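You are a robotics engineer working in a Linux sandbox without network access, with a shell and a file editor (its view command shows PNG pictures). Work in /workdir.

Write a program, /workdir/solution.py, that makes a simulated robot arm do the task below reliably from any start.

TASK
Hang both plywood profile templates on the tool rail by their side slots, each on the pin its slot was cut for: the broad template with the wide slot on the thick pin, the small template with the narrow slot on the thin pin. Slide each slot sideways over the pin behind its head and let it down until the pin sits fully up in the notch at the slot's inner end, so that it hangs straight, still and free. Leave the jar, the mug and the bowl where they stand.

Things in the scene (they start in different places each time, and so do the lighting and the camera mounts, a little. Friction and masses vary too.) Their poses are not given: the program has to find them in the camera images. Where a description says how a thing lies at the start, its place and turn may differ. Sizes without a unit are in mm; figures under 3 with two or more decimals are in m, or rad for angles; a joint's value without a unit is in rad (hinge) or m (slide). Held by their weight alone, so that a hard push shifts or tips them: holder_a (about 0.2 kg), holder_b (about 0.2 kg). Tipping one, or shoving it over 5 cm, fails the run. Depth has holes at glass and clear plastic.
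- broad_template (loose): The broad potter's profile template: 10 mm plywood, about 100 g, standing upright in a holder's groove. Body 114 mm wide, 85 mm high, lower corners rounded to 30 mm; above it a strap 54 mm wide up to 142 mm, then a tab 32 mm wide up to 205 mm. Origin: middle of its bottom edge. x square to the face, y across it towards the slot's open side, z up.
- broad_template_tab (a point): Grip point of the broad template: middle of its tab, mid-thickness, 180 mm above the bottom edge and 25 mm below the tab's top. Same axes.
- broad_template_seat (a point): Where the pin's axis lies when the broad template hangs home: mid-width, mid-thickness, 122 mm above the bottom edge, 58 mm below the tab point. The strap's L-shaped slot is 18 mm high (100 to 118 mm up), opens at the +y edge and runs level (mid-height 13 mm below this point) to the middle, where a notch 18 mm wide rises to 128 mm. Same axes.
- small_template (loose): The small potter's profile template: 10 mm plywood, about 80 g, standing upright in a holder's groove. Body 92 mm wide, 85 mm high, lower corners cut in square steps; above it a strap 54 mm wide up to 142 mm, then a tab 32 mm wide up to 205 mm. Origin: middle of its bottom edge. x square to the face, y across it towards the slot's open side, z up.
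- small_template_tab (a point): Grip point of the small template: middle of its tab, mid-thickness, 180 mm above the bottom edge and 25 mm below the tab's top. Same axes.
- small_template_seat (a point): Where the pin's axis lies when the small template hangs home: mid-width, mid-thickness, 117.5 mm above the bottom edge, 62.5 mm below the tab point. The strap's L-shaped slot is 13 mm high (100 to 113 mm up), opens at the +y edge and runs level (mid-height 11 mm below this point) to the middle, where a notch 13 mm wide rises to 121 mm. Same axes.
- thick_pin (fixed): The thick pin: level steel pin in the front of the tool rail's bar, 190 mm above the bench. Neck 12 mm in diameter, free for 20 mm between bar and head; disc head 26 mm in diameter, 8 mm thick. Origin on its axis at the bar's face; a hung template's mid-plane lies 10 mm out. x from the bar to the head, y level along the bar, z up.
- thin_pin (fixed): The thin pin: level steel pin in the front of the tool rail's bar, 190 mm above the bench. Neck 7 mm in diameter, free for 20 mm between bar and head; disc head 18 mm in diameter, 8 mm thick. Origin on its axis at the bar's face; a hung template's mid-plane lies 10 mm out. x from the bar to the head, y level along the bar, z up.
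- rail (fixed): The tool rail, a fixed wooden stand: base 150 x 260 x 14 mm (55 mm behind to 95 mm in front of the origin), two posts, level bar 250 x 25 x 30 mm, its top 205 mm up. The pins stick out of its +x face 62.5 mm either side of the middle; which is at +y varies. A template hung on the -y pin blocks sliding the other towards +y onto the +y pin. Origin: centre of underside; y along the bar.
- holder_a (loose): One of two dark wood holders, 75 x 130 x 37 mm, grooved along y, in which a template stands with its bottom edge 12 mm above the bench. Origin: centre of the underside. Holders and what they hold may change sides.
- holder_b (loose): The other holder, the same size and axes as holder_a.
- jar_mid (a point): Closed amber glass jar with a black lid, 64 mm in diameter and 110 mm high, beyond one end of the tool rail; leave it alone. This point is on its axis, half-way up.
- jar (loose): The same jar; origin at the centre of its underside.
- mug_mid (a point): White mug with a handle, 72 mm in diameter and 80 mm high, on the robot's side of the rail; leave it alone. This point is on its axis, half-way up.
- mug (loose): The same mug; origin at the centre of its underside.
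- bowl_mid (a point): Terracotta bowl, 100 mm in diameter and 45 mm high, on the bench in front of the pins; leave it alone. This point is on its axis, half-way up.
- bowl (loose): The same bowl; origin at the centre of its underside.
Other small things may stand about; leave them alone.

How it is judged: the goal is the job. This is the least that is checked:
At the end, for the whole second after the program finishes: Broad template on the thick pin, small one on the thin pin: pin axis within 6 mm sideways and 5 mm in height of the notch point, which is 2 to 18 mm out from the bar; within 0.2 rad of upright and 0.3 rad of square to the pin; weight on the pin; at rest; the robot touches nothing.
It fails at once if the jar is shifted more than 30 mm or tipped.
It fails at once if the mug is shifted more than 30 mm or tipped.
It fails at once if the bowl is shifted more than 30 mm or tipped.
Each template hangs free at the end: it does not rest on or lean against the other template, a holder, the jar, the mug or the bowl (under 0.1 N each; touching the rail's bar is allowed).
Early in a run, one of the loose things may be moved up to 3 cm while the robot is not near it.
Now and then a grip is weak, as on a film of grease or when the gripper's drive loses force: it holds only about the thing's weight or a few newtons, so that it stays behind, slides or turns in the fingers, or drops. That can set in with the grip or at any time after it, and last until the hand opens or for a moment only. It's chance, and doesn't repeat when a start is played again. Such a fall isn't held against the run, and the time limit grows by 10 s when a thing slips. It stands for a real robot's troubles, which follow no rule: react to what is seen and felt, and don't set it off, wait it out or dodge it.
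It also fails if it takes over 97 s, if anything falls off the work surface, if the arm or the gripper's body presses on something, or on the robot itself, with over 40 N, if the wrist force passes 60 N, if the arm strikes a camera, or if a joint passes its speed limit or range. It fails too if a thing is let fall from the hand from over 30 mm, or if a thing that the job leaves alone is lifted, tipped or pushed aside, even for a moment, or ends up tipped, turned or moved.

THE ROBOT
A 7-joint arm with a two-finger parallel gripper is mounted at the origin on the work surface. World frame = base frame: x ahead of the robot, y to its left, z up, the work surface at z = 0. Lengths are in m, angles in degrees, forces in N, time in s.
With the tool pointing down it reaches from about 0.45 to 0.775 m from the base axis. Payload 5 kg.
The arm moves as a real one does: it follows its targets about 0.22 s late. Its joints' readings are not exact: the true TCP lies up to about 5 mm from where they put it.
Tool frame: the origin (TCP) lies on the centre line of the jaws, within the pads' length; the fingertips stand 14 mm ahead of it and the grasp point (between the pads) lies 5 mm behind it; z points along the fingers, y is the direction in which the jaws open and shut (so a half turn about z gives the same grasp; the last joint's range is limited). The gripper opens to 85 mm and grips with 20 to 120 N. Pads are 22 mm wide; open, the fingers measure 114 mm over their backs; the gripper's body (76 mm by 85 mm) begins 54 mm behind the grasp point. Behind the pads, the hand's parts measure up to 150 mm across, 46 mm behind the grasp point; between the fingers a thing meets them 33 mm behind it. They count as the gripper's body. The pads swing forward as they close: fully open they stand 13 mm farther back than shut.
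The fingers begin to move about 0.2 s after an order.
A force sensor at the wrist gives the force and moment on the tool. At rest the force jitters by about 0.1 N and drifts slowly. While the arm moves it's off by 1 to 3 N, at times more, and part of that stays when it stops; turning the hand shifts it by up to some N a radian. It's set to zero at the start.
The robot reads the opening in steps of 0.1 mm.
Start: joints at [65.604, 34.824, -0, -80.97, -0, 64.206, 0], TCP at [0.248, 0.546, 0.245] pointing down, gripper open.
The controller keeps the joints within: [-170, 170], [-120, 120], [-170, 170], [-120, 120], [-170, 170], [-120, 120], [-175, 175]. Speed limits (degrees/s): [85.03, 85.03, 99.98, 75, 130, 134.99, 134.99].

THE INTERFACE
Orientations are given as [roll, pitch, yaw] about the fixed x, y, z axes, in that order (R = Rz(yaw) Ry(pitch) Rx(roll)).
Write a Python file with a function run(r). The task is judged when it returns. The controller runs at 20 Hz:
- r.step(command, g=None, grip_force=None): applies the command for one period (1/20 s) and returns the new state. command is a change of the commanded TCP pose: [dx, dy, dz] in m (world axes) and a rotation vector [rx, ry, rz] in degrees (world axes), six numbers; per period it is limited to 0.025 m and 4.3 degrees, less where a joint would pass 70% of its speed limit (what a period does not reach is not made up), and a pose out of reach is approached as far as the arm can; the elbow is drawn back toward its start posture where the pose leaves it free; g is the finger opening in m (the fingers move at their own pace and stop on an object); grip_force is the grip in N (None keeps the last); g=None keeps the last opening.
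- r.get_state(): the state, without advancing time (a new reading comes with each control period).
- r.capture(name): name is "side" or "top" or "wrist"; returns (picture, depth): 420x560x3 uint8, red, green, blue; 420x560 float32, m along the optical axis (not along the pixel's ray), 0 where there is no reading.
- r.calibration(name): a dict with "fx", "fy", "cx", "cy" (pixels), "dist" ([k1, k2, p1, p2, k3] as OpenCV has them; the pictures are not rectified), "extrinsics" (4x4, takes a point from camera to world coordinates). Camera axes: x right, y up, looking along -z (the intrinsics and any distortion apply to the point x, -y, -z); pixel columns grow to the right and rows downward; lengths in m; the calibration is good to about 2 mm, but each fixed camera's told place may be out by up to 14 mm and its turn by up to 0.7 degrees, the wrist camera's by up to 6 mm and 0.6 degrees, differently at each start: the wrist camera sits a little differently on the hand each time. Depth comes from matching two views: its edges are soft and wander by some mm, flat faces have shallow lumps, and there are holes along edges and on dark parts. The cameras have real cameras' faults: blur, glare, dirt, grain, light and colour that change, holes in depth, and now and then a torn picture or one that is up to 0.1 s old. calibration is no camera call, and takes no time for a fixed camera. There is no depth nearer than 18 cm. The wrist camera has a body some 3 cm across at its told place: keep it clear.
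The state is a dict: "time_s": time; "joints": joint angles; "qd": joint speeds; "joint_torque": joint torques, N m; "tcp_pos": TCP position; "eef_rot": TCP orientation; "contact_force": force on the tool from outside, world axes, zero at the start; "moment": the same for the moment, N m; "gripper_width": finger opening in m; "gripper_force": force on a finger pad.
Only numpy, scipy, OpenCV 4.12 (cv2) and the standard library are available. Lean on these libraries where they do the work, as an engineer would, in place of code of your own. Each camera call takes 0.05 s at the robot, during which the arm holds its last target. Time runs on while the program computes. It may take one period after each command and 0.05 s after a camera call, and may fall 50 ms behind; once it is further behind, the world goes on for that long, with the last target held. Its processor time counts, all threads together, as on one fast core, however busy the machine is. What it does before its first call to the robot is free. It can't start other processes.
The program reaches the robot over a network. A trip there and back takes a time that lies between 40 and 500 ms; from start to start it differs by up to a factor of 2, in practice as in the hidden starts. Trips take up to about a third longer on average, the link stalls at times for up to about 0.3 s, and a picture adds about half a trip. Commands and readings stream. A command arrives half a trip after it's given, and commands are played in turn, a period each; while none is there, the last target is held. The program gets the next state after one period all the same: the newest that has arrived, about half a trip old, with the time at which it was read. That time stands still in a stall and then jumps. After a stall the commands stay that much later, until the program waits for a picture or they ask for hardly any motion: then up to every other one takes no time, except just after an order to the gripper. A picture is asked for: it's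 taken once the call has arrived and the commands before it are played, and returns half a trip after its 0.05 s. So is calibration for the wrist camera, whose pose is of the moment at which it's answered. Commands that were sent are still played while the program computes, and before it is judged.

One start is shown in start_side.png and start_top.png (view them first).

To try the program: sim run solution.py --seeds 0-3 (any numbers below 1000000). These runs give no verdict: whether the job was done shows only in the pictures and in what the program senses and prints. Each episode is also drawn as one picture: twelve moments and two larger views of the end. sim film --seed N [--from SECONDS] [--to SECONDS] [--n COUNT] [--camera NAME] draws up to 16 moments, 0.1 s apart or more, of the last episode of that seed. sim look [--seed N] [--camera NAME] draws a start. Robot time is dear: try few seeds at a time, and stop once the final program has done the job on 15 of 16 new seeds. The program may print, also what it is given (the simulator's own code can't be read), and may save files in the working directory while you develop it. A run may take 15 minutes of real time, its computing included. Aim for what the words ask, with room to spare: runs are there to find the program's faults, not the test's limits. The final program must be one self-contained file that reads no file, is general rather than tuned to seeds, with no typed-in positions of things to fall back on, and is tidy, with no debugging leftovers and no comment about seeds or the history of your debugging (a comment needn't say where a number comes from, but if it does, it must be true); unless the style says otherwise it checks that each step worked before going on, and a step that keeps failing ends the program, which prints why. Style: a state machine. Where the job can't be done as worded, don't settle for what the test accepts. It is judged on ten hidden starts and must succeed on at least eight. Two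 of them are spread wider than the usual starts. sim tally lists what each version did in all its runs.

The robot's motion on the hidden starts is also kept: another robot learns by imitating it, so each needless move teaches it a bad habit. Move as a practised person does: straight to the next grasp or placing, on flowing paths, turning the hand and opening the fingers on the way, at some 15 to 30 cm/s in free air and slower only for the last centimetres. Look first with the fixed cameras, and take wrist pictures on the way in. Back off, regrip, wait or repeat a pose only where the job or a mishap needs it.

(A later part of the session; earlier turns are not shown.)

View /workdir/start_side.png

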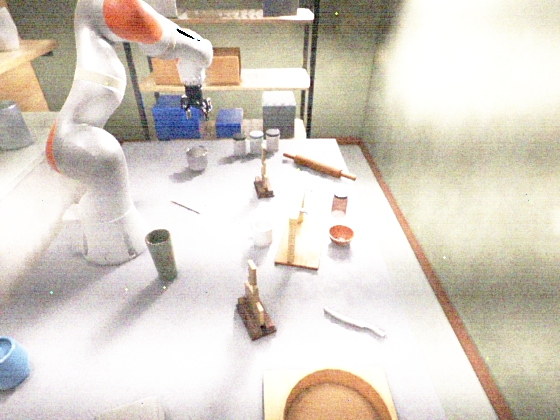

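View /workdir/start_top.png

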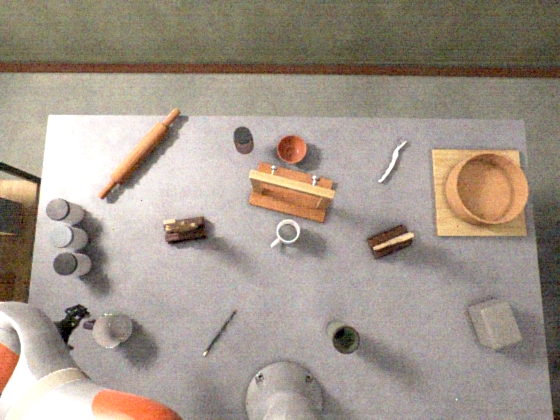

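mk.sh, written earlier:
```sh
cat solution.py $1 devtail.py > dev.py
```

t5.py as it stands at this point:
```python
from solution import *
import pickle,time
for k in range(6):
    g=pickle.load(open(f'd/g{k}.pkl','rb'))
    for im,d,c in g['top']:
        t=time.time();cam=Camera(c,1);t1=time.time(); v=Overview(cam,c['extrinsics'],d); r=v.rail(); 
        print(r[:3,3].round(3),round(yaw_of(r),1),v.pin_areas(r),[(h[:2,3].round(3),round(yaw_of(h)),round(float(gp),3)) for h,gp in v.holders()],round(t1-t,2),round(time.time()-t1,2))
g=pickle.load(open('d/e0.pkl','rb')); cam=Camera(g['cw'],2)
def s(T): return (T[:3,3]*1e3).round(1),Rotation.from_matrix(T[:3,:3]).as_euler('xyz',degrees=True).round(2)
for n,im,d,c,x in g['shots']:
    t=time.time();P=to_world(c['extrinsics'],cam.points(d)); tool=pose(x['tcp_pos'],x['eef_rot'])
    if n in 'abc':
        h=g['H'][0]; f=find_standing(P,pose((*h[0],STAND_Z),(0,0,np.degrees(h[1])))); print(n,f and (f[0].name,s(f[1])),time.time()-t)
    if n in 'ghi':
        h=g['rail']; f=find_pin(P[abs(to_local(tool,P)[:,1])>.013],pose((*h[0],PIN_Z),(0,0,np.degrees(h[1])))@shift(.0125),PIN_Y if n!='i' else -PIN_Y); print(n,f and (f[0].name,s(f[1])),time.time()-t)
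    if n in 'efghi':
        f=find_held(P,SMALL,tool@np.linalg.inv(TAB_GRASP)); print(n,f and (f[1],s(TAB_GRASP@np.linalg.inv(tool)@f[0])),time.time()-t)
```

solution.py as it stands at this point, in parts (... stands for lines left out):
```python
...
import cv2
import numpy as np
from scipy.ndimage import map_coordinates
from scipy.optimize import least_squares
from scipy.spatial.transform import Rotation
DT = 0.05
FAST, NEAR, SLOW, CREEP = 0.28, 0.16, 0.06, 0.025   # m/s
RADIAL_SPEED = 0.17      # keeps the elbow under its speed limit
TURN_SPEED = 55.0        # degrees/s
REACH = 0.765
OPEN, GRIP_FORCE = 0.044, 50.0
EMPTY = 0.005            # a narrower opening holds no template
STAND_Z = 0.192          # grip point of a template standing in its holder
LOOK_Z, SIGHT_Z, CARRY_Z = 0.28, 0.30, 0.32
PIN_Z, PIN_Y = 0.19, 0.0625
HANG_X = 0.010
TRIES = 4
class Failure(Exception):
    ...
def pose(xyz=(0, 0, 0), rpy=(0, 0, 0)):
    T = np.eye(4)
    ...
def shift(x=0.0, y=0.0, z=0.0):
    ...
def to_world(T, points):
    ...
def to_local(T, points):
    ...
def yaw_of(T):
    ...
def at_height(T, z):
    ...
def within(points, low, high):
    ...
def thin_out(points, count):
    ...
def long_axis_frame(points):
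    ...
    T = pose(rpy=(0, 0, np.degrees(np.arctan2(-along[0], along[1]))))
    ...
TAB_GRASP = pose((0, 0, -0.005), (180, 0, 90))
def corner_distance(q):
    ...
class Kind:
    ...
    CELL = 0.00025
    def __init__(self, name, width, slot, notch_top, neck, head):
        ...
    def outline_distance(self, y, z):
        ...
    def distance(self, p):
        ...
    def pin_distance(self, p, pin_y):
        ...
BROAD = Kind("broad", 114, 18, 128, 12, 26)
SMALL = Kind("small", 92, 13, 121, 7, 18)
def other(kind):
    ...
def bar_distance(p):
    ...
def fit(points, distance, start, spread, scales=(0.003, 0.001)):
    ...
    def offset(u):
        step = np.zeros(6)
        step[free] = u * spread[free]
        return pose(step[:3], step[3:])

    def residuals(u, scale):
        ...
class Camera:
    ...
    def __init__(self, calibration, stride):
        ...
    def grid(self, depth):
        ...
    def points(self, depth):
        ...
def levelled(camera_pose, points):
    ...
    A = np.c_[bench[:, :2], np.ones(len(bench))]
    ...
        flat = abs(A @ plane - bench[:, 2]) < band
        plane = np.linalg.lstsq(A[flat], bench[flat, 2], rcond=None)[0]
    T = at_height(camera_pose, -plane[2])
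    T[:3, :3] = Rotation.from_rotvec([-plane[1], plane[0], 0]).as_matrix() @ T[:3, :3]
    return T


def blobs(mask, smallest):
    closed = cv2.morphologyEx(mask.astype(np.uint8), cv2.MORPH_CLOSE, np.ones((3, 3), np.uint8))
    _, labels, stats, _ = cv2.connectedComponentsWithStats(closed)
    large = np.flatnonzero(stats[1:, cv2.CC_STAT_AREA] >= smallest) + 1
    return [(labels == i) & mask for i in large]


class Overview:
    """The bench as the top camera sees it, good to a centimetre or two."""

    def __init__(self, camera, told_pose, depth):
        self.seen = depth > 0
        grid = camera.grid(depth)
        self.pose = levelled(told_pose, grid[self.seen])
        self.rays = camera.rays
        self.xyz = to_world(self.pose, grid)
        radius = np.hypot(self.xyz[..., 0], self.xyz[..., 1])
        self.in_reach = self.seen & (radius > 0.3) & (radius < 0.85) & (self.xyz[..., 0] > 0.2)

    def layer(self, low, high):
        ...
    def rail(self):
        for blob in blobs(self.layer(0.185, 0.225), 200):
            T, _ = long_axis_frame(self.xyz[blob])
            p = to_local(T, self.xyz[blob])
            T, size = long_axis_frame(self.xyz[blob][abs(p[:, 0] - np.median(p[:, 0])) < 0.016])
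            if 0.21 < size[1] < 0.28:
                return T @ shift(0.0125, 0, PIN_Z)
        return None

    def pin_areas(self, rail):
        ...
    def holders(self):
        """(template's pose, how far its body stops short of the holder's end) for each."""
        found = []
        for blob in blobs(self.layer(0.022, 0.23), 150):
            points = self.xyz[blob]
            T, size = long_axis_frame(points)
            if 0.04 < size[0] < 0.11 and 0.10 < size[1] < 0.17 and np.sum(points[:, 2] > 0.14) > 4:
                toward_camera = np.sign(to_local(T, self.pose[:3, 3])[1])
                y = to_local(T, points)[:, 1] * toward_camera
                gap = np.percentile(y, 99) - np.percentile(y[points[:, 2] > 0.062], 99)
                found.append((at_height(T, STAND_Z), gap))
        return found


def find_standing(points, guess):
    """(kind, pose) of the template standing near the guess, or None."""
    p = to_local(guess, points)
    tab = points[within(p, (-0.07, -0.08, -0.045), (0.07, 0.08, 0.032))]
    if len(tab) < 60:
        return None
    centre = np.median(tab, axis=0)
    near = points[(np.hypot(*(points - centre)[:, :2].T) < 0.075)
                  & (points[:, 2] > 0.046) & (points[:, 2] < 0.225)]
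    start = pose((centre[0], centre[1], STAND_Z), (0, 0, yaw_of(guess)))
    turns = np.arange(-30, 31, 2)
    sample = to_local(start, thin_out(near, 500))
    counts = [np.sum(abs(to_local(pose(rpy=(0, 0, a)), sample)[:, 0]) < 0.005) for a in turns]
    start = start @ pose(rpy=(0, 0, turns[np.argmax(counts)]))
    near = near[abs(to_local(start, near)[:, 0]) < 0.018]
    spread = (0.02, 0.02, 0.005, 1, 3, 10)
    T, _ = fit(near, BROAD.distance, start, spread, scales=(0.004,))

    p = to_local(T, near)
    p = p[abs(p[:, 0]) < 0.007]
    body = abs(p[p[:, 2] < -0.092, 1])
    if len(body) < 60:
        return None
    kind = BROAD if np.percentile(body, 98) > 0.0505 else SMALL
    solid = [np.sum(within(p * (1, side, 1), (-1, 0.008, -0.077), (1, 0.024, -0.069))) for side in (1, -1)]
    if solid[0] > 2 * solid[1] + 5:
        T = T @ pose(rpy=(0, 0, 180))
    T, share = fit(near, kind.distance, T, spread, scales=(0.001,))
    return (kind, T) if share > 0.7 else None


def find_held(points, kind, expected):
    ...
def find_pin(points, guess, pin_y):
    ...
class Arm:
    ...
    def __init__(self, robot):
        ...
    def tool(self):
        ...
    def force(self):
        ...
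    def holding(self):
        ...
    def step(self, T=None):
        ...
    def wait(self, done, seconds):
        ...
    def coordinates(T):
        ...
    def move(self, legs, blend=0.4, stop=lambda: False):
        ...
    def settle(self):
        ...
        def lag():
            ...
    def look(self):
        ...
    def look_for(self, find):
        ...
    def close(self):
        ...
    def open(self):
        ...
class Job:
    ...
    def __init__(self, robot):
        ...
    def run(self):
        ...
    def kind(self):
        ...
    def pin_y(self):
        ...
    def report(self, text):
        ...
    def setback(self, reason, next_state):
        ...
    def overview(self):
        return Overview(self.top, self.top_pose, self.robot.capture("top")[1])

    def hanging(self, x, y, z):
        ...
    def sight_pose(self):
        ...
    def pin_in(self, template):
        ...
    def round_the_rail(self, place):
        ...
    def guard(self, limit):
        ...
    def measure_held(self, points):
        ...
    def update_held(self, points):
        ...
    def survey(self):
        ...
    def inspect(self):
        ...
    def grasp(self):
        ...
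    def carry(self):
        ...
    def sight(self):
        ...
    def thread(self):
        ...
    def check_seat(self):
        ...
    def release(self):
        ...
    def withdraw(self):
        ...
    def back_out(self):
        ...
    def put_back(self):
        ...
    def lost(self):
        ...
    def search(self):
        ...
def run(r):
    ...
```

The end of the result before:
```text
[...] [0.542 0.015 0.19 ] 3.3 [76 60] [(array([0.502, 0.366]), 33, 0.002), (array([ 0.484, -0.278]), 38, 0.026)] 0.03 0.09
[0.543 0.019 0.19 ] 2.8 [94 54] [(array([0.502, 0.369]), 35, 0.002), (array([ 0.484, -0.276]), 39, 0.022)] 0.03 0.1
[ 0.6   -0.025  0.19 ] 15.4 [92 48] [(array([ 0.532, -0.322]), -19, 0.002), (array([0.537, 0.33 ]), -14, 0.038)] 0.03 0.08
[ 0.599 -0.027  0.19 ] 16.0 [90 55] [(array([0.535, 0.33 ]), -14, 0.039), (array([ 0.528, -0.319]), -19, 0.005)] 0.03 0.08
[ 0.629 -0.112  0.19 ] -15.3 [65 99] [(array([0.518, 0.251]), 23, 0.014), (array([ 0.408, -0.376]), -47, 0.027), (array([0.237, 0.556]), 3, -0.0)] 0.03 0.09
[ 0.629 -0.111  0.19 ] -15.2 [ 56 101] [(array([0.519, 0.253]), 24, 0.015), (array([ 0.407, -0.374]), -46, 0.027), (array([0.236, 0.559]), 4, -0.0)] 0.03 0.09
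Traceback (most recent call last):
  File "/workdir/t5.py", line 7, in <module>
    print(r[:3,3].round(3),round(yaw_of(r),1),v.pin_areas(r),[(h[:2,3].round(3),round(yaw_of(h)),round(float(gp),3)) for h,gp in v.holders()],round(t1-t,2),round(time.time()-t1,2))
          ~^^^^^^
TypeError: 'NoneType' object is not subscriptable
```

```bash
cd /workdir; python3 - <<'E'
s=open('solution.py').read()
s=s.replace('''def blobs(mask, smallest):
    closed = cv2.morphologyEx(mask.astype(np.uint8), cv2.MORPH_CLOSE, np.ones((3, 3), np.uint8))''','''def blobs(mask, smallest, gap):
    """Masks of the connected parts of mask, bridging holes up to gap pixels wide."""
    closed = cv2.morphologyEx(mask.astype(np.uint8), cv2.MORPH_CLOSE, np.ones((gap + 1, gap + 1), np.uint8))''')
s=s.replace("0.225), 200)","0.225), 200, 12)").replace("0.23), 150)","0.23), 150, 2)")
s=s.replace("def __init__(self, camera, told_pose, depth):","def __init__(self, camera, told_pose, depth, hand):")
s=s.replace('''        self.in_reach = self.seen & (radius > 0.3) & (radius < 0.85) & (self.xyz[..., 0] > 0.2)
''','''        from_hand = np.hypot(self.xyz[..., 0] - hand[0], self.xyz[..., 1] - hand[1])
        self.in_reach = (self.seen & (radius > 0.3) & (radius < 0.85) & (self.xyz[..., 0] > 0.2)
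                         & (from_hand > 0.09))
''')
s=s.replace('''self.robot.capture("top")[1])''','''self.robot.capture("top")[1], self.arm.target[:3, 3])''')
open('solution.py','w').write(s)
E
sed -i "s/c\['extrinsics'\],d); r=/c['extrinsics'],d,g['s']['tcp_pos']); r=/" t5.py; OMP_NUM_THREADS=1 python3 t5.py
```

```text
[0.542 0.067 0.19 ] -16.8 [47 66] [(array([ 0.472, -0.409]), -11, 0.027), (array([0.394, 0.376]), 13, 0.001)] 0.03 0.09
[0.544 0.067 0.19 ] -17.2 [54 71] [(array([ 0.473, -0.407]), -9, 0.024), (array([0.394, 0.377]), 15, 0.001)] 0.03 0.11
[0.542 0.015 0.19 ] 3.3 [76 60] [(array([0.502, 0.366]), 33, 0.002), (array([ 0.484, -0.278]), 38, 0.026)] 0.03 0.11
[0.543 0.019 0.19 ] 2.8 [94 54] [(array([0.502, 0.369]), 35, 0.002), (array([ 0.484, -0.276]), 39, 0.022)] 0.03 0.12
[ 0.6   -0.025  0.19 ] 15.4 [92 48] [(array([ 0.532, -0.322]), -19, 0.002), (array([0.537, 0.33 ]), -14, 0.038)] 0.03 0.36
[ 0.599 -0.027  0.19 ] 16.0 [90 55] [(array([0.535, 0.33 ]), -14, 0.039), (array([ 0.528, -0.319]), -19, 0.005)] 0.03 0.11
[ 0.629 -0.112  0.19 ] -15.3 [65 99] [(array([0.518, 0.251]), 23, 0.014), (array([ 0.408, -0.376]), -47, 0.027)] 0.03 0.09
[ 0.629 -0.111  0.19 ] -15.2 [ 56 100] [(array([0.519, 0.253]), 24, 0.015), (array([ 0.407, -0.374]), -46, 0.027)] 0.03 0.09
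[ 0.584 -0.032  0.19 ] -14.5 [87 63] [(array([ 0.518, -0.341]), -16, 0.018), (array([0.463, 0.405]), 8, 0.004)] 0.03 0.08
[ 0.585 -0.033  0.19 ] -14.3 [81 44] [(array([ 0.524, -0.344]), -8, 0.019), (array([0.463, 0.406]), 7, 0.006)] 0.03 0.09
[ 0.638 -0.045  0.19 ] -8.4 [83 61] [(array([ 0.557, -0.336]), 9, 0.033), (array([0.511, 0.263]), 12, 0.011)] 0.03 0.07
[ 0.639 -0.043  0.19 ] -9.1 [78 56] [(array([ 0.556, -0.333]), 10, 0.035), (array([0.511, 0.264]), 15, 0.014)] 0.03 0.07
a ('small', (array([548.4, 330.1, 193.7]), array([  0.19,  -0.07, -20.28]))) 0.08573651313781738
b None 0.08320116996765137
c ('small', (array([547.3, 329.9, 193.8]), array([  0.2 ,  -0.19, -21.74]))) 0.0863642692565918
e (True, (array([-2.5,  3. ,  0.7]), array([0.76, 0.  , 0.  ]))) 0.1419205665588379
f (True, (array([-4.6,  3.3,  1. ]), array([ 0.47,  0.  , -0.  ]))) 0.08829045295715332
g ('broad', (array([608.5, -43.2, 191.5]), array([ 0.  ,  0.  , 15.39]))) 0.03699183464050293
g (True, (array([-4.7,  3.3,  0.8]), array([0.62, 0.  , 0.  ]))) 0.11358928680419922
h ('broad', (array([608.4, -42.8, 191.4]), array([ 0. ,  0. , 15.4]))) 0.03632783889770508
h (True, (array([-4.4,  4.1,  1.2]), array([-0.01,  0.  , -0.  ]))) 0.12049555778503418
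i ('small', (array([607.4, -43.8, 191.5]), array([ 0. ,  0. , 15.6]))) 0.04552030563354492
i (True, (array([-4.7,  3.3,  0.7]), array([ 0.6,  0. , -0. ]))) 0.1332557201385498
```

```bash
cd /workdir; python3 - <<'E'
s=open('solution.py').read()
s=s.replace('''        step = np.zeros(6)
        step[free] = u * spread[free]
        return pose(step[:3], step[3:])''','''        step, T = np.zeros(6), np.eye(4)
        step[free] = u * spread[free]
        T[:3, :3], T[:3, 3] = cv2.Rodrigues(np.radians(step[3:]))[0], step[:3]
        return T''')
open('solution.py','w').write(s)
E
cat > t6.py <<'E'
from solution import *
import solution as S,pickle
f0=S.fit
def s(T): return (T[:3,3]*1e3).round(1),Rotation.from_matrix(T[:3,:3]).as_euler('xyz',degrees=True).round(2)
def f(*a,**k):
    o=f0(*a,**k); print('  ',len(a[0]),s(a[2]),s(o[0]),o[1]); return o
S.fit=f
g=pickle.load(open('d/e0.pkl','rb')); cam=Camera(g['cw'],2)
for n,im,d,c,x in g['shots'][:3]:
    P=to_world(c['extrinsics'],cam.points(d));h=g['H'][0]; o=find_standing(P,pose((*h[0],STAND_Z),(0,0,np.degrees(h[1])))); print(o and o[0].name)
E
python3 t6.py
```

```text
   3445 (array([546.1, 334.3, 192. ]), array([  0.  ,   0.  , -24.71])) (array([548.5, 330.3, 193.7]), array([  0.07,  -0.06, -20.32])) 0.9733178654292344
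   3445 (array([548.5, 330.3, 193.7]), array([  0.07,  -0.06, -20.32])) (array([548.4, 330.1, 193.8]), array([  0.16,  -0.07, -20.27])) 0.9895591647331786
small
   3353 (array([547.3, 336.5, 192. ]), array([  0.  ,   0.  , -24.71])) (array([540.3, 331.8, 193.4]), array([  0.13,  -2.36, -28.66])) 0.5959475566150179
   3353 (array([540.3, 331.8, 193.4]), array([  0.13,  -2.36, -28.66])) (array([540. , 331.8, 193.7]), array([ -0.03,  -2.34, -28.6 ])) 0.5840286054827175
None
   1115 (array([550.8, 339.2, 192. ]), array([  0.  ,   0.  , -20.71])) (array([547.6, 329.9, 193.8]), array([  0.03,  -0.84, -20.34])) 0.9668161434977578
   1115 (array([547.6, 329.9, 193.8]), array([  0.03,  -0.84, -20.34])) (array([547.3, 329.9, 193.8]), array([  0.15,   0.05, -22.48])) 0.9757847533632287
small
```

```bash
cd /workdir; python3 - <<'E'
s=open('solution.py').read()
a=s.index("    start = pose((centre[0], centre[1], STAND_Z)"); b=s.index("    p = to_local(T, near)")
s=s[:a]+'''    start = pose((centre[0], centre[1], STAND_Z), (0, 0, yaw_of(guess)))
    x, y, _ = to_local(start, thin_out(near, 400)).T
    turn, out = np.meshgrid(np.radians(np.arange(-30, 31, 2)), np.arange(-0.012, 0.0121, 0.002))
    off_plane = np.cos(turn)[..., None] * x + np.sin(turn)[..., None] * y - out[..., None]
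    best = np.argmin(np.minimum(abs(off_plane), 0.007).sum(axis=-1))
    face = start @ pose(rpy=(0, 0, np.degrees(turn.flat[best]))) @ shift(out.flat[best])
    near = near[abs(to_local(face, near)[:, 0]) < 0.018]
    spread = (0.02, 0.02, 0.005, 1, 3, 10)
    T, _ = max((fit(near, BROAD.distance, face @ shift(behind), spread, scales=(0.004,))
                for behind in (-0.004, 0.004)), key=lambda f: f[1])

'''+s[b:]
open('solution.py','w').write(s)
E
python3 t6.py; sh mk.sh; sim run dev.py --seeds 0-1
```

```text
   3445 (array([542.4, 335.9, 192. ]), array([  0.  ,   0.  , -22.71])) (array([541.2, 335.6, 193.9]), array([ -0.  ,   0.48, -21.18])) 0.7749419953596288
   3445 (array([549.8, 332.8, 192. ]), array([  0.  ,   0.  , -22.71])) (array([548.5, 330.2, 193.6]), array([  0.07,  -0.06, -20.33])) 0.9733178654292344
   3445 (array([548.5, 330.2, 193.6]), array([  0.07,  -0.06, -20.33])) (array([548.4, 330.1, 193.8]), array([  0.16,  -0.07, -20.28])) 0.9895591647331786
small
   3352 (array([543.5, 338. , 192. ]), array([  0.  ,   0.  , -20.71])) (array([541.4, 333.2, 193.8]), array([  0.05,   0.03, -21.28])) 0.8520286396181385
   3352 (array([551. , 335.1, 192. ]), array([  0.  ,   0.  , -20.71])) (array([549.8, 328.5, 193.5]), array([  0.13,  -0.1 , -20.53])) 0.9761336515513126
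   3352 (array([549.8, 328.5, 193.5]), array([  0.13,  -0.1 , -20.53])) (array([549.6, 328.2, 193.7]), array([  0.24,  -0.12, -20.53])) 0.9892601431980907
small
   1115 (array([547. , 340.6, 192. ]), array([  0.  ,   0.  , -20.71])) (array([547.6, 329.9, 193.8]), array([  0.12,  -0.84, -20.49])) 0.9659192825112107
   1115 (array([554.5, 337.8, 192. ]), array([  0.  ,   0.  , -20.71])) (array([547.7, 329.8, 193.8]), array([  0.07,  -0.51, -21.09])) 0.9659192825112107
   1115 (array([547.6, 329.9, 193.8]), array([  0.12,  -0.84, -20.49])) (array([547.3, 329.9, 193.8]), array([  0.17,   0.18, -22.78])) 0.9757847533632287
small
seed 0: ran (34.08 s, 0.11 s of it while the program computed)
  peaks (forces smoothed over 0.04 s; joint_speed as a share of its limit): {'wrist_N': 9.19, 'joint_speed': 0.55}
  printed:
      0.0 s  the small template goes first
        sight held [1.4 0.6 0.1] [-0.  0.  0.] F [-0.2  0.2 -1. ] slip False
     13.7 s  pin 0.1 mm beside and -0.3 mm under the seat
        check_seat held [1.5 0.6 0. ] [-0.  0. -0.] F [-0.8  0.2  0.8] slip False
     14.4 s  the small template hangs
        release held [1.6 1.9 2. ] [-0.  0.  0.] F [-0.6  0.4  0.2] slip False
        sight held [ 1.5  0.6 -0.5] [-0.  0.  0.] F [-0.2  0.2 -1.2] slip False
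     26.4 s  pin 0.3 mm beside and -0.1 mm under the seat
        check_seat held [ 1.7  0.1 -0.5] [ 0.3  0.  -0. ] F [-2.5 -0.   8.9] slip True
     27.3 s  the broad template hangs
        release held [ 2.4 -0.5 -0.2] [1.2 0.  0. ] F [-0.3  0.   0.4] slip True
     28.7 s  done
        survey@0.0 inspect@0.0 grasp@5.4 carry@7.2 sight@9.9 thread@10.9 check_seat@13.1 release@13.7 inspect@14.4 grasp@17.1 carry@18.9 sight@22.2 thread@23.1 check_seat@25.4 release@26.4 withdraw@27.3
        AUDIT broad [11.8 -0.1 -0. ] [ 0.93 -0.23  1.01] 0.98
        AUDIT broad [11.7 -0.5 -0.1] [ 0.98 -0.02  0.95] 0.97
        AUDIT small [11.  -0.2 -0.1] [1.52 0.09 0.33] 0.97
        AUDIT small [11.   0.1 -0.1] [ 1.73 -0.1   0.71] 0.98
        /workdir/d/r000.pkl
seed 1: ran (43.4 s, 0.47 s of it while the program computed)
  peaks (forces smoothed over 0.04 s; joint_speed as a share of its limit): {'wrist_N': 5.97, 'joint_speed': 0.66}
  printed:
      0.0 s  the broad template goes first
        sight held [-4.8 -0.  -0.2] [0. 0. 0.] F [ 0.7  0.4 -1. ] slip False
     15.7 s  pin 0.7 mm beside and 0.0 mm under the seat
        check_seat held [-4.4 -0.2 -0.1] [-0.  0.  0.] F [-1.1  0.3  5.7] slip False
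     17.4 s  the broad template hangs
        release held [-5.2  0.5  0.9] [-0.  0.  0.] F [ 0.3  0.7 -0.1] slip False
        sight held [-5.2  1.2 -4.6] [0.4 0.  0. ] F [ 0.4  0.6 -0.7] slip True
     31.9 s  pin 0.6 mm beside and -0.4 mm under the seat
        check_seat held [-5.4  1.1 -4.7] [0.5 0.  0. ] F [-0.6  0.4  2.9] slip True
     33.6 s  the small template hangs
        release held [-5.3 -1.4 -4.3] [3.2 0.  0. ] F [0.2 0.5 0.3] slip True
     35.4 s  done
        survey@0.0 inspect@0.0 grasp@5.4 carry@7.2 sight@9.8 thread@12.1 check_seat@14.4 release@15.7 inspect@17.4 grasp@21.6 carry@23.4 sight@26.2 thread@27.4 check_seat@30.6 release@31.9 withdraw@33.6
        AUDIT small [ 9.3 -1.  -0.1] [ 2.26 -0.11  0.86] 0.96
        AUDIT small [ 9.3 -1.1 -0.1] [ 2.38 -0.08  0.44] 0.97
        AUDIT broad [ 9.3 -0.9  0. ] [ 0.91 -0.07 -0.48] 0.96
        AUDIT broad [ 9.4 -1.  -0. ] [ 0.74 -0.1  -0.19] 0.96
        /workdir/d/r001.pkl
seed 0 drawn, picture: /workdir/pics/film_9_0.png
seed 1 drawn, picture: /workdir/pics/film_9_1.png
2 run
```

View /workdir/pics/film_9_1.png

```bash
cd /workdir; cat > shots.py <<'E'
import pickle,sys,cv2,numpy as np
g=pickle.load(open(sys.argv[1],'rb')); A=[]
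S=g['shots']
if len(sys.argv)>2: S=[S[int(i)] for i in sys.argv[2:]]
for i,(n,t,im,d,s) in enumerate(S):
    a=im[...,::-1].copy(); cv2.putText(a,f"{i} {t} {s['time_s']:.1f}",(5,20),0,.7,(0,255,255),2); A.append(cv2.resize(a,(448,336)))
while len(A)%4: A.append(A[0]*0)
cv2.imwrite('m.png',np.vstack([np.hstack(A[i:i+4]) for i in range(0,len(A),4)]))
E
cat > steps.py <<'E'
import pickle,sys,numpy as np
np.set_printoptions(suppress=True,linewidth=200)
g=pickle.load(open(sys.argv[1],'rb')); a,b=float(sys.argv[2]),float(sys.argv[3]); k=int(sys.argv[4]) if len(sys.argv)>4 else 2
for c,gg,x,t in g['steps'][::k]:
    if a<=x['time_s']<=b: print(t,round(x['time_s'],2),'v',round(np.linalg.norm(c[:3])*20,3),(x['tcp_pos']*1e3).round(1),x['contact_force'].round(1),x['moment'].round(2),round(x['gripper_width']*1e3,1),round(x['gripper_force']))
E
python3 shots.py d/r001.pkl; python3 steps.py d/r001.pkl 22 34
```

View /workdir/m.png

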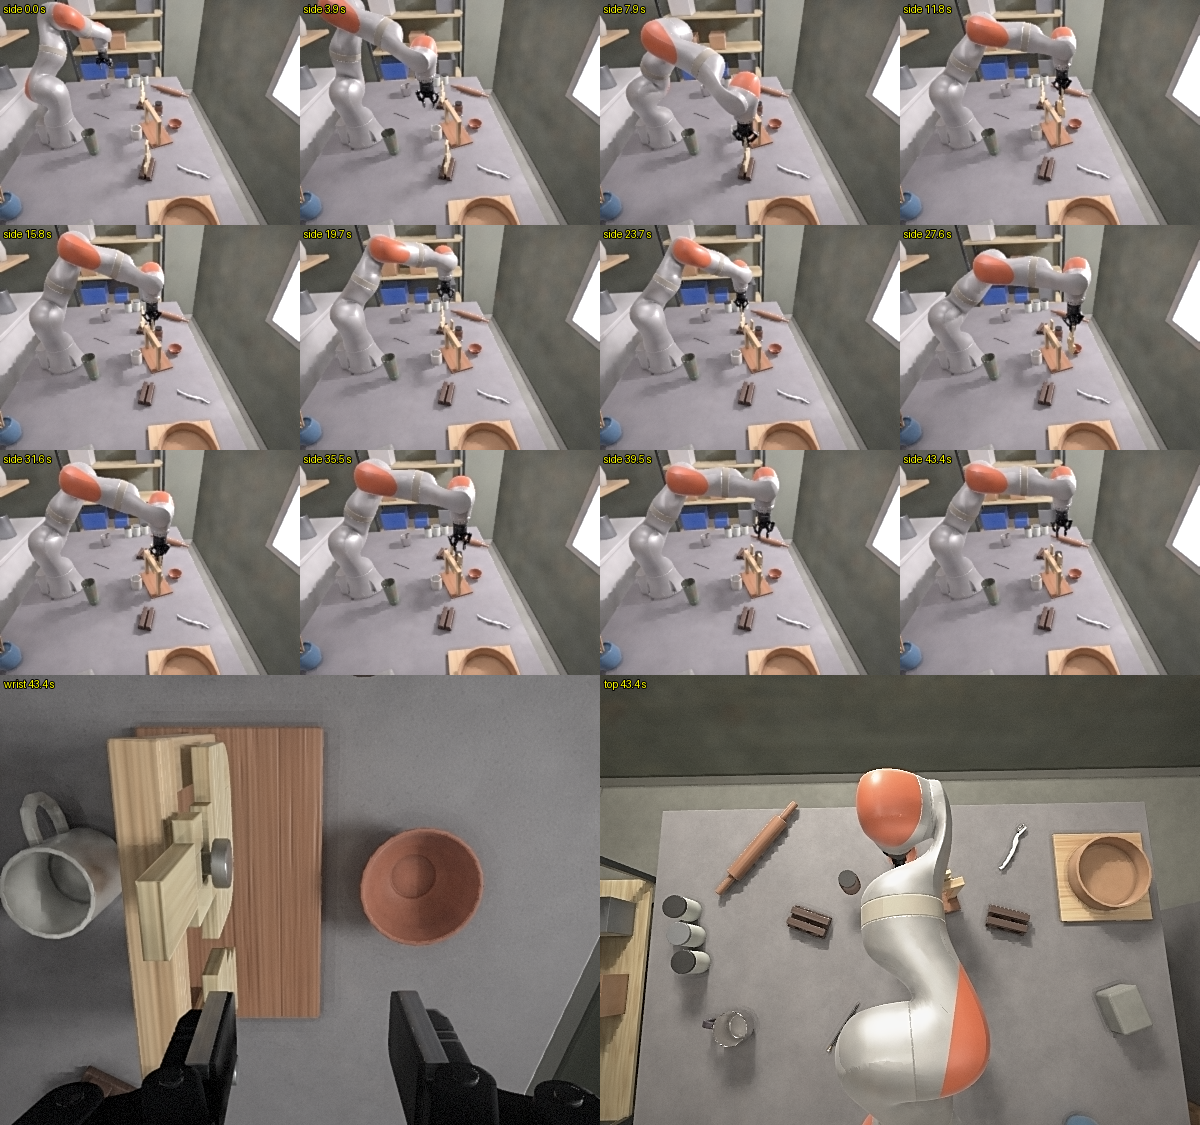

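```text
grasp 22.07 v 0.15 [584.2 306.1 278.4] [ 1.1 -0.2  0.6] [-0.03 -0.03 -0.01] 44.0 0
grasp 22.17 v 0.145 [581.  308.4 275.1] [0.8 0.3 0.3] [-0.01 -0.01  0.01] 44.0 0
grasp 22.25 v 0.153 [576.4 311.5 270.5] [ 1.4 -0.1  0.8] [-0.02 -0.03 -0.  ] 44.0 0
grasp 22.38 v 0.141 [567.1 317.8 260.4] [-0.  -0.3  0.6] [ 0.  0. -0.] 44.0 0
grasp 22.48 v 0.107 [560.2 322.5 249.7] [0.3 0.5 0.8] [ 0.02  0.02 -0.  ] 44.0 0
grasp 22.57 v 0.054 [555.4 325.7 237. ] [0.1 1.3 0.7] [0.02 0.02 0.  ] 44.0 0
grasp 22.68 v 0.019 [553.  327.2 223.1] [0.4 0.  0.3] [ 0.01  0.01 -0.  ] 44.0 0
grasp 22.77 v 0.0 [552.  327.8 211. ] [-0.   0.2  0.1] [ 0.    0.01 -0.01] 44.0 0
grasp 22.86 v 0.0 [551.5 328.  201.1] [ 0.7  0.7 -0.2] [ 0.01 -0.    0.  ] 44.0 0
grasp 22.98 v 0.0 [551.2 328.  193.1] [ 0.2  0.1 -0.5] [-0.   -0.01 -0.  ] 44.0 0
grasp 23.07 v 0.0 [551.1 328.1 189.8] [-0.   0.8 -0.1] [ 0.01 -0.    0.01] 44.0 0
grasp 23.18 v 0.0 [551.1 328.1 188.4] [ 0.3  0.3 -0.1] [ 0. -0. -0.] 36.9 0
grasp 23.27 v 0.0 [551.1 328.1 187.9] [0.3 0.3 0. ] [ 0. -0.  0.] 23.2 0
grasp 23.37 v 0.0 [551.1 328.1 187.7] [1.8 0.8 5.1] [-0.02 -0.06 -0.01] 9.4 49
carry 23.48 v 0.03 [551.2 328.2 187.8] [0.  0.2 4.2] [-0.    0.07 -0.01] 9.4 49
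carry 23.57 v 0.06 [551.2 328.2 187.8] [-0.1  0.2  4.7] [-0.01  0.09 -0.01] 9.4 49
carry 23.67 v 0.11 [551.1 328.2 187.8] [0.1 0.2 2.7] [-0.01  0.04 -0.  ] 9.4 49
carry 23.77 v 0.18 [551.  328.1 188.4] [ 0.4  0.2 -1.2] [ 0.   -0.01 -0.  ] 9.4 49
carry 23.88 v 0.22 [551.  328.1 191.4] [ 0.2  0.4 -1.3] [ 0.   -0.01 -0.01] 9.4 49
carry 23.97 v 0.26 [551.  328.1 196.7] [ 0.6  0.9 -1.5] [-0.   -0.01  0.  ] 9.4 49
carry 24.07 v 0.227 [551.  328.1 208.1] [-0.   0.2 -2. ] [-0.01 -0.   -0.01] 9.4 49
carry 24.18 v 0.188 [551.2 328.2 224. ] [ 0.1  0.3 -0.8] [ 0. -0.  0.] 9.8 15
carry 24.27 v 0.19 [551.4 328.3 242.6] [ 0.8  0.1 -0.8] [ 0.01 -0.   -0.  ] 9.9 6
carry 24.37 v 0.232 [552.  327.2 265.2] [ 0.2  0.8 -0.9] [0.04 0.02 0.  ] 9.3 54
carry 24.48 v 0.242 [554.2 322.3 287.5] [ 0.3  1.3 -0.1] [ 0.06  0.02 -0.01] 9.3 54
carry 24.55 v 0.242 [556.9 315.6 299.7] [-0.1  1.2  0. ] [ 0.07  0.03 -0.01] 9.3 54
carry 24.67 v 0.244 [563.5 299.5 311.9] [-0.4  1.9  0.1] [0.06 0.02 0.  ] 9.3 54
carry 24.77 v 0.254 [571.9 279.3 316.9] [ 1.2  1.1 -1.3] [0.02 0.01 0.  ] 9.3 54
carry 24.87 v 0.263 [579.8 260.2 318.7] [-0.   0.8 -0.5] [ 0.01 -0.   -0.01] 9.3 54
carry 24.98 v 0.273 [589.6 236.6 319.5] [ 1.  -0.4 -1.6] [ 0.   -0.01 -0.01] 9.3 54
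carry 25.07 v 0.28 [598.6 214.  319.5] [0.9 0.6 0. ] [ 0.01 -0.01 -0.  ] 9.3 54
carry 25.18 v 0.28 [607.6 190.5 318.9] [ 1.2  1.  -0.3] [ 0.01 -0.01 -0.  ] 9.3 54
carry 25.27 v 0.28 [616.3 165.9 317.9] [ 1.1  1.  -0.4] [ 0.02 -0.01 -0.01] 9.3 54
carry 25.37 v 0.28 [624.2 142.6 316.4] [ 0.5  0.8 -0.5] [ 0.   -0.01 -0.  ] 9.3 54
carry 25.48 v 0.28 [633.3 114.2 314.4] [ 0.6  0.6 -0.6] [ 0.   -0.01 -0.01] 9.3 54
carry 25.57 v 0.28 [641.6  87.8 312.3] [ 0.1  0.9 -0.3] [ 0.   -0.01  0.  ] 9.3 54
carry 25.68 v 0.28 [649.8  61.2 310.2] [ 0.8  0.2 -1.2] [-0.   -0.01 -0.01] 9.3 54
carry 25.77 v 0.28 [658.1  34.6 308.1] [-0.2  1.3 -0.9] [ 0.   -0.01 -0.01] 9.3 54
carry 25.88 v 0.222 [666.4   7.9 306. ] [ 1.4  1.2 -0.6] [-0.   -0.01 -0.01] 9.3 54
carry 25.98 v 0.152 [674.6 -18.7 303.9] [ 0.2  1.  -1.2] [-0.01 -0.   -0.  ] 9.3 54
carry 26.07 v 0.082 [682.2 -43.1 301.9] [ 1.9  0.2 -0.2] [-0.02 -0.01 -0.  ] 9.3 54
carry 26.16 v 0.012 [689.4 -66.4 300. ] [ 0.8 -0.6 -1.1] [-0.05 -0.03 -0.  ] 9.3 54
sight 26.27 v 0.0 [696.8 -91.5 297.9] [ 1.5 -1.1 -1. ] [-0.08 -0.03 -0.01] 9.3 54
sight 26.38 v 0.0 [ 701.3 -107.   296.7] [ 0.6 -0.7 -1.5] [-0.09 -0.03 -0.01] 9.3 54
sight 26.48 v 0.0 [ 703.9 -116.4  295.8] [ 0.7 -0.  -1.3] [-0.07 -0.03 -0.  ] 9.3 54
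sight 26.57 v 0.0 [ 705.2 -120.8  295.4] [ 0.5  0.  -1. ] [-0.04 -0.02 -0.01] 9.3 54
sight 26.68 v 0.0 [ 705.7 -122.5  295.3] [ 0.4  0.2 -0.6] [-0.02 -0.01 -0.01] 9.3 54
sight 26.77 v 0.0 [ 705.9 -123.3  295.3] [ 0.4  0.4 -0.6] [-0.01 -0.01 -0.01] 9.3 54
sight 26.88 v 0.0 [ 706.  -123.5  295.3] [ 0.3  0.6 -0.4] [-0.01 -0.01 -0.01] 9.3 54
sight 26.98 v 0.0 [ 706.  -123.6  295.3] [ 0.4  0.6 -0.7] [-0.   -0.01 -0.01] 9.3 54
sight 27.07 v 0.0 [ 706.  -123.7  295.3] [ 0.5  0.7 -0.7] [-0.   -0.01 -0.01] 9.3 54
thread 27.58 v 0.064 [ 706.  -123.7  295.2] [ 0.4  0.5 -0.7] [-0.   -0.01 -0.01] 9.3 54
thread 27.68 v 0.128 [ 706.  -123.7  295.3] [ 0.3  0.5 -0.6] [-0.01 -0.01 -0.01] 9.3 54
thread 27.77 v 0.136 [ 705.9 -123.8  295.1] [ 0.6  0.6 -0.4] [ 0.   -0.02 -0.01] 9.3 54
thread 27.89 v 0.11 [ 704.5 -124.3  293.1] [ 1.1  1.  -0.2] [ 0.01 -0.05 -0.01] 9.3 54
thread 27.98 v 0.098 [ 701.2 -125.5  288.6] [ 1.3  0.7 -0.2] [ 0.01 -0.04 -0.02] 9.3 54
thread 28.08 v 0.082 [ 694.8 -127.7  280.9] [ 1.3  0.8 -0.7] [ 0.01 -0.03 -0.01] 9.3 54
thread 28.19 v 0.064 [ 685.9 -130.6  273. ] [ 0.5  0.9 -1.4] [-0.   -0.02 -0.01] 9.3 54
thread 28.29 v 0.034 [ 677.  -133.3  268.4] [ 0.8  0.2 -1.1] [-0.   -0.01 -0.01] 9.3 54
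thread 28.35 v 0.01 [ 671.8 -134.9  266.7] [ 0.8  0.3 -1.1] [ 0.    0.   -0.01] 9.3 54
thread 28.49 v 0.0 [ 660.7 -138.   264.6] [ 0.7  0.4 -0.6] [-0.    0.02 -0.01] 9.3 54
thread 28.58 v 0.0 [ 655.3 -139.5  264.1] [ 0.2  0.2 -0.8] [-0.01  0.02 -0.01] 9.3 54
thread 28.69 v 0.0 [ 651.3 -140.6  263.8] [-0.   0.4 -0.9] [-0.01  0.01 -0.01] 9.3 54
thread 28.78 v 0.0 [ 649.5 -141.1  263.8] [ 0.6  0.6 -0.6] [-0.    0.01 -0.01] 9.3 54
thread 29.23 v 0.022 [ 648.  -141.4  263.6] [ 0.8  0.7 -0.9] [-0.   -0.01 -0.01] 9.3 54
thread 29.32 v 0.046 [ 648.  -141.4  263.6] [ 0.6  0.7 -1.1] [ 0.01 -0.01 -0.01] 9.3 54
thread 29.43 v 0.06 [ 648.  -141.4  263.6] [ 0.8  0.8 -0.9] [-0.   -0.01 -0.01] 9.3 54
thread 29.52 v 0.06 [ 647.7 -140.7  263.6] [ 0.7  0.5 -0.9] [-0.01 -0.01 -0.01] 9.3 54
thread 29.62 v 0.06 [ 647.1 -138.6  263.5] [ 0.8  0.1 -0.8] [-0.02 -0.02 -0.01] 9.3 54
thread 29.73 v 0.06 [ 645.9 -134.8  263.4] [ 0.5  0.5 -0.7] [-0.01 -0.02 -0.01] 9.3 54
thread 29.83 v 0.049 [ 644.4 -129.3  263.4] [ 0.5  0.6 -0.7] [ 0.01 -0.01 -0.01] 9.3 54
thread 29.92 v 0.035 [ 643.2 -125.   263.4] [ 0.4 -0.1 -0.6] [ 0.01 -0.   -0.  ] 9.3 54
thread 30.03 v 0.019 [ 641.4 -118.6  263.4] [ 0.5  0.6 -0.8] [ 0.01 -0.   -0.01] 9.3 54
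thread 30.12 v 0.019 [ 640.  -113.7  263.4] [ 0.4  1.  -0.7] [ 0.02 -0.01 -0.01] 9.3 54
thread 30.23 v 0.025 [ 638.6 -108.6  263.4] [ 0.3  1.1 -0.8] [ 0.02 -0.   -0.01] 9.3 54
thread 30.32 v 0.025 [ 637.8 -105.7  263.2] [ 0.2  1.  -0.7] [ 0.03 -0.   -0.  ] 9.3 54
thread 30.43 v 0.022 [ 637.1 -103.2  262.4] [ 1.1  0.9 -0.6] [ 0.02 -0.01 -0.01] 9.3 54
thread 30.53 v 0.012 [ 636.7 -101.9  260.8] [ 0.5  0.8 -0.7] [ 0.01 -0.   -0.01] 9.3 54
thread 30.62 v 0.002 [ 636.6 -101.4  258.9] [ 0.6  0.5 -0.5] [ 0.01 -0.01 -0.  ] 9.3 54
check_seat 30.73 v 0.0 [ 636.5 -101.2  256.6] [ 0.4  0.9 -0.8] [ 0.01 -0.01 -0.01] 9.3 54
check_seat 30.83 v 0.0 [ 636.5 -101.2  254.4] [ 0.6  0.4 -0.7] [ 0.01 -0.01 -0.01] 9.3 54
check_seat 30.93 v 0.0 [ 636.4 -101.1  253.1] [ 0.7  0.5 -0.9] [ 0.   -0.01 -0.01] 9.3 54
check_seat 31.03 v 0.0 [ 636.4 -101.1  252.5] [ 0.5  0.5 -0.8] [ 0.   -0.   -0.01] 9.3 54
check_seat 31.13 v 0.0 [ 636.4 -101.1  252.3] [0.2 0.6 1.1] [ 0.    0.08 -0.  ] 9.3 54
check_seat 31.23 v 0.0 [ 636.5 -101.1  252.2] [0.  0.5 2.2] [ 0.01  0.15 -0.01] 9.3 54
check_seat 31.33 v 0.0 [ 636.5 -101.1  252.2] [-0.2  0.6  2.4] [ 0.02  0.19 -0.01] 9.3 54
check_seat 31.43 v 0.0 [ 636.5 -101.1  252.2] [-0.2  0.5  2.8] [ 0.01  0.19 -0.01] 9.3 54
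check_seat 31.52 v 0.0 [ 636.5 -101.1  252.2] [-0.3  0.5  2.8] [ 0.01  0.2  -0.  ] 9.3 54
release 31.96 v 0.0 [ 636.5 -101.1  252.2] [-0.3  0.5  2.9] [ 0.02  0.2  -0.  ] 9.3 54
release 32.06 v 0.0 [ 636.5 -101.1  252.2] [-0.4  0.4  2.8] [0.02 0.2  0.  ] 9.3 54
release 32.15 v 0.0 [ 636.5 -101.1  252.2] [-0.4  0.5  2.9] [ 0.01  0.21 -0.01] 9.3 54
release 32.26 v 0.0 [ 636.5 -101.1  252.2] [-0.4  0.6  2.8] [ 0.02  0.2  -0.  ] 9.3 54
release 32.37 v 0.0 [ 636.5 -101.1  252.1] [ 0.4  0.6 -0. ] [ 0.01 -0.   -0.  ] 24.0 0
release 32.46 v 0.0 [ 636.5 -101.1  252.1] [0.2 0.7 0.2] [ 0.01  0.   -0.01] 37.6 0
release 32.56 v 0.0 [ 636.5 -101.1  252.1] [0.4 0.6 0.1] [ 0.01 -0.01 -0.01] 44.0 0
release 32.67 v 0.0 [ 636.5 -101.1  252.1] [0.3 0.5 0.2] [ 0.01 -0.   -0.01] 44.0 0
release 32.77 v 0.0 [ 636.5 -101.1  252.1] [0.2 0.7 0.2] [ 0.   -0.01 -0.01] 44.0 0
release 32.85 v 0.0 [ 636.5 -101.1  252.1] [0.3 0.5 0.1] [ 0.   -0.01 -0.01] 44.0 0
release 32.96 v 0.0 [ 636.5 -101.1  252.1] [0.3 0.6 0.1] [ 0.01 -0.   -0.  ] 44.0 0
release 33.06 v 0.0 [ 636.5 -101.1  252.1] [0.4 0.5 0.2] [ 0. -0. -0.] 44.0 0
release 33.16 v 0.0 [ 636.5 -101.1  252.1] [0.3 0.6 0.1] [ 0. -0. -0.] 44.0 0
release 33.27 v 0.0 [ 636.5 -101.1  252.1] [0.4 0.5 0. ] [ 0.01  0.   -0.  ] 44.0 0
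withdraw 33.75 v 0.04 [ 636.5 -101.1  252.1] [ 0.2  0.6 -0. ] [ 0.01 -0.01 -0.  ] 44.0 0
withdraw 33.86 v 0.08 [ 636.5 -101.1  252.1] [0.3 0.6 0.1] [ 0.01 -0.   -0.  ] 44.0 0
withdraw 33.96 v 0.12 [ 636.4 -101.1  252.3] [ 0.4  0.4 -0.2] [ 0.01 -0.01 -0.  ] 44.0 0
```

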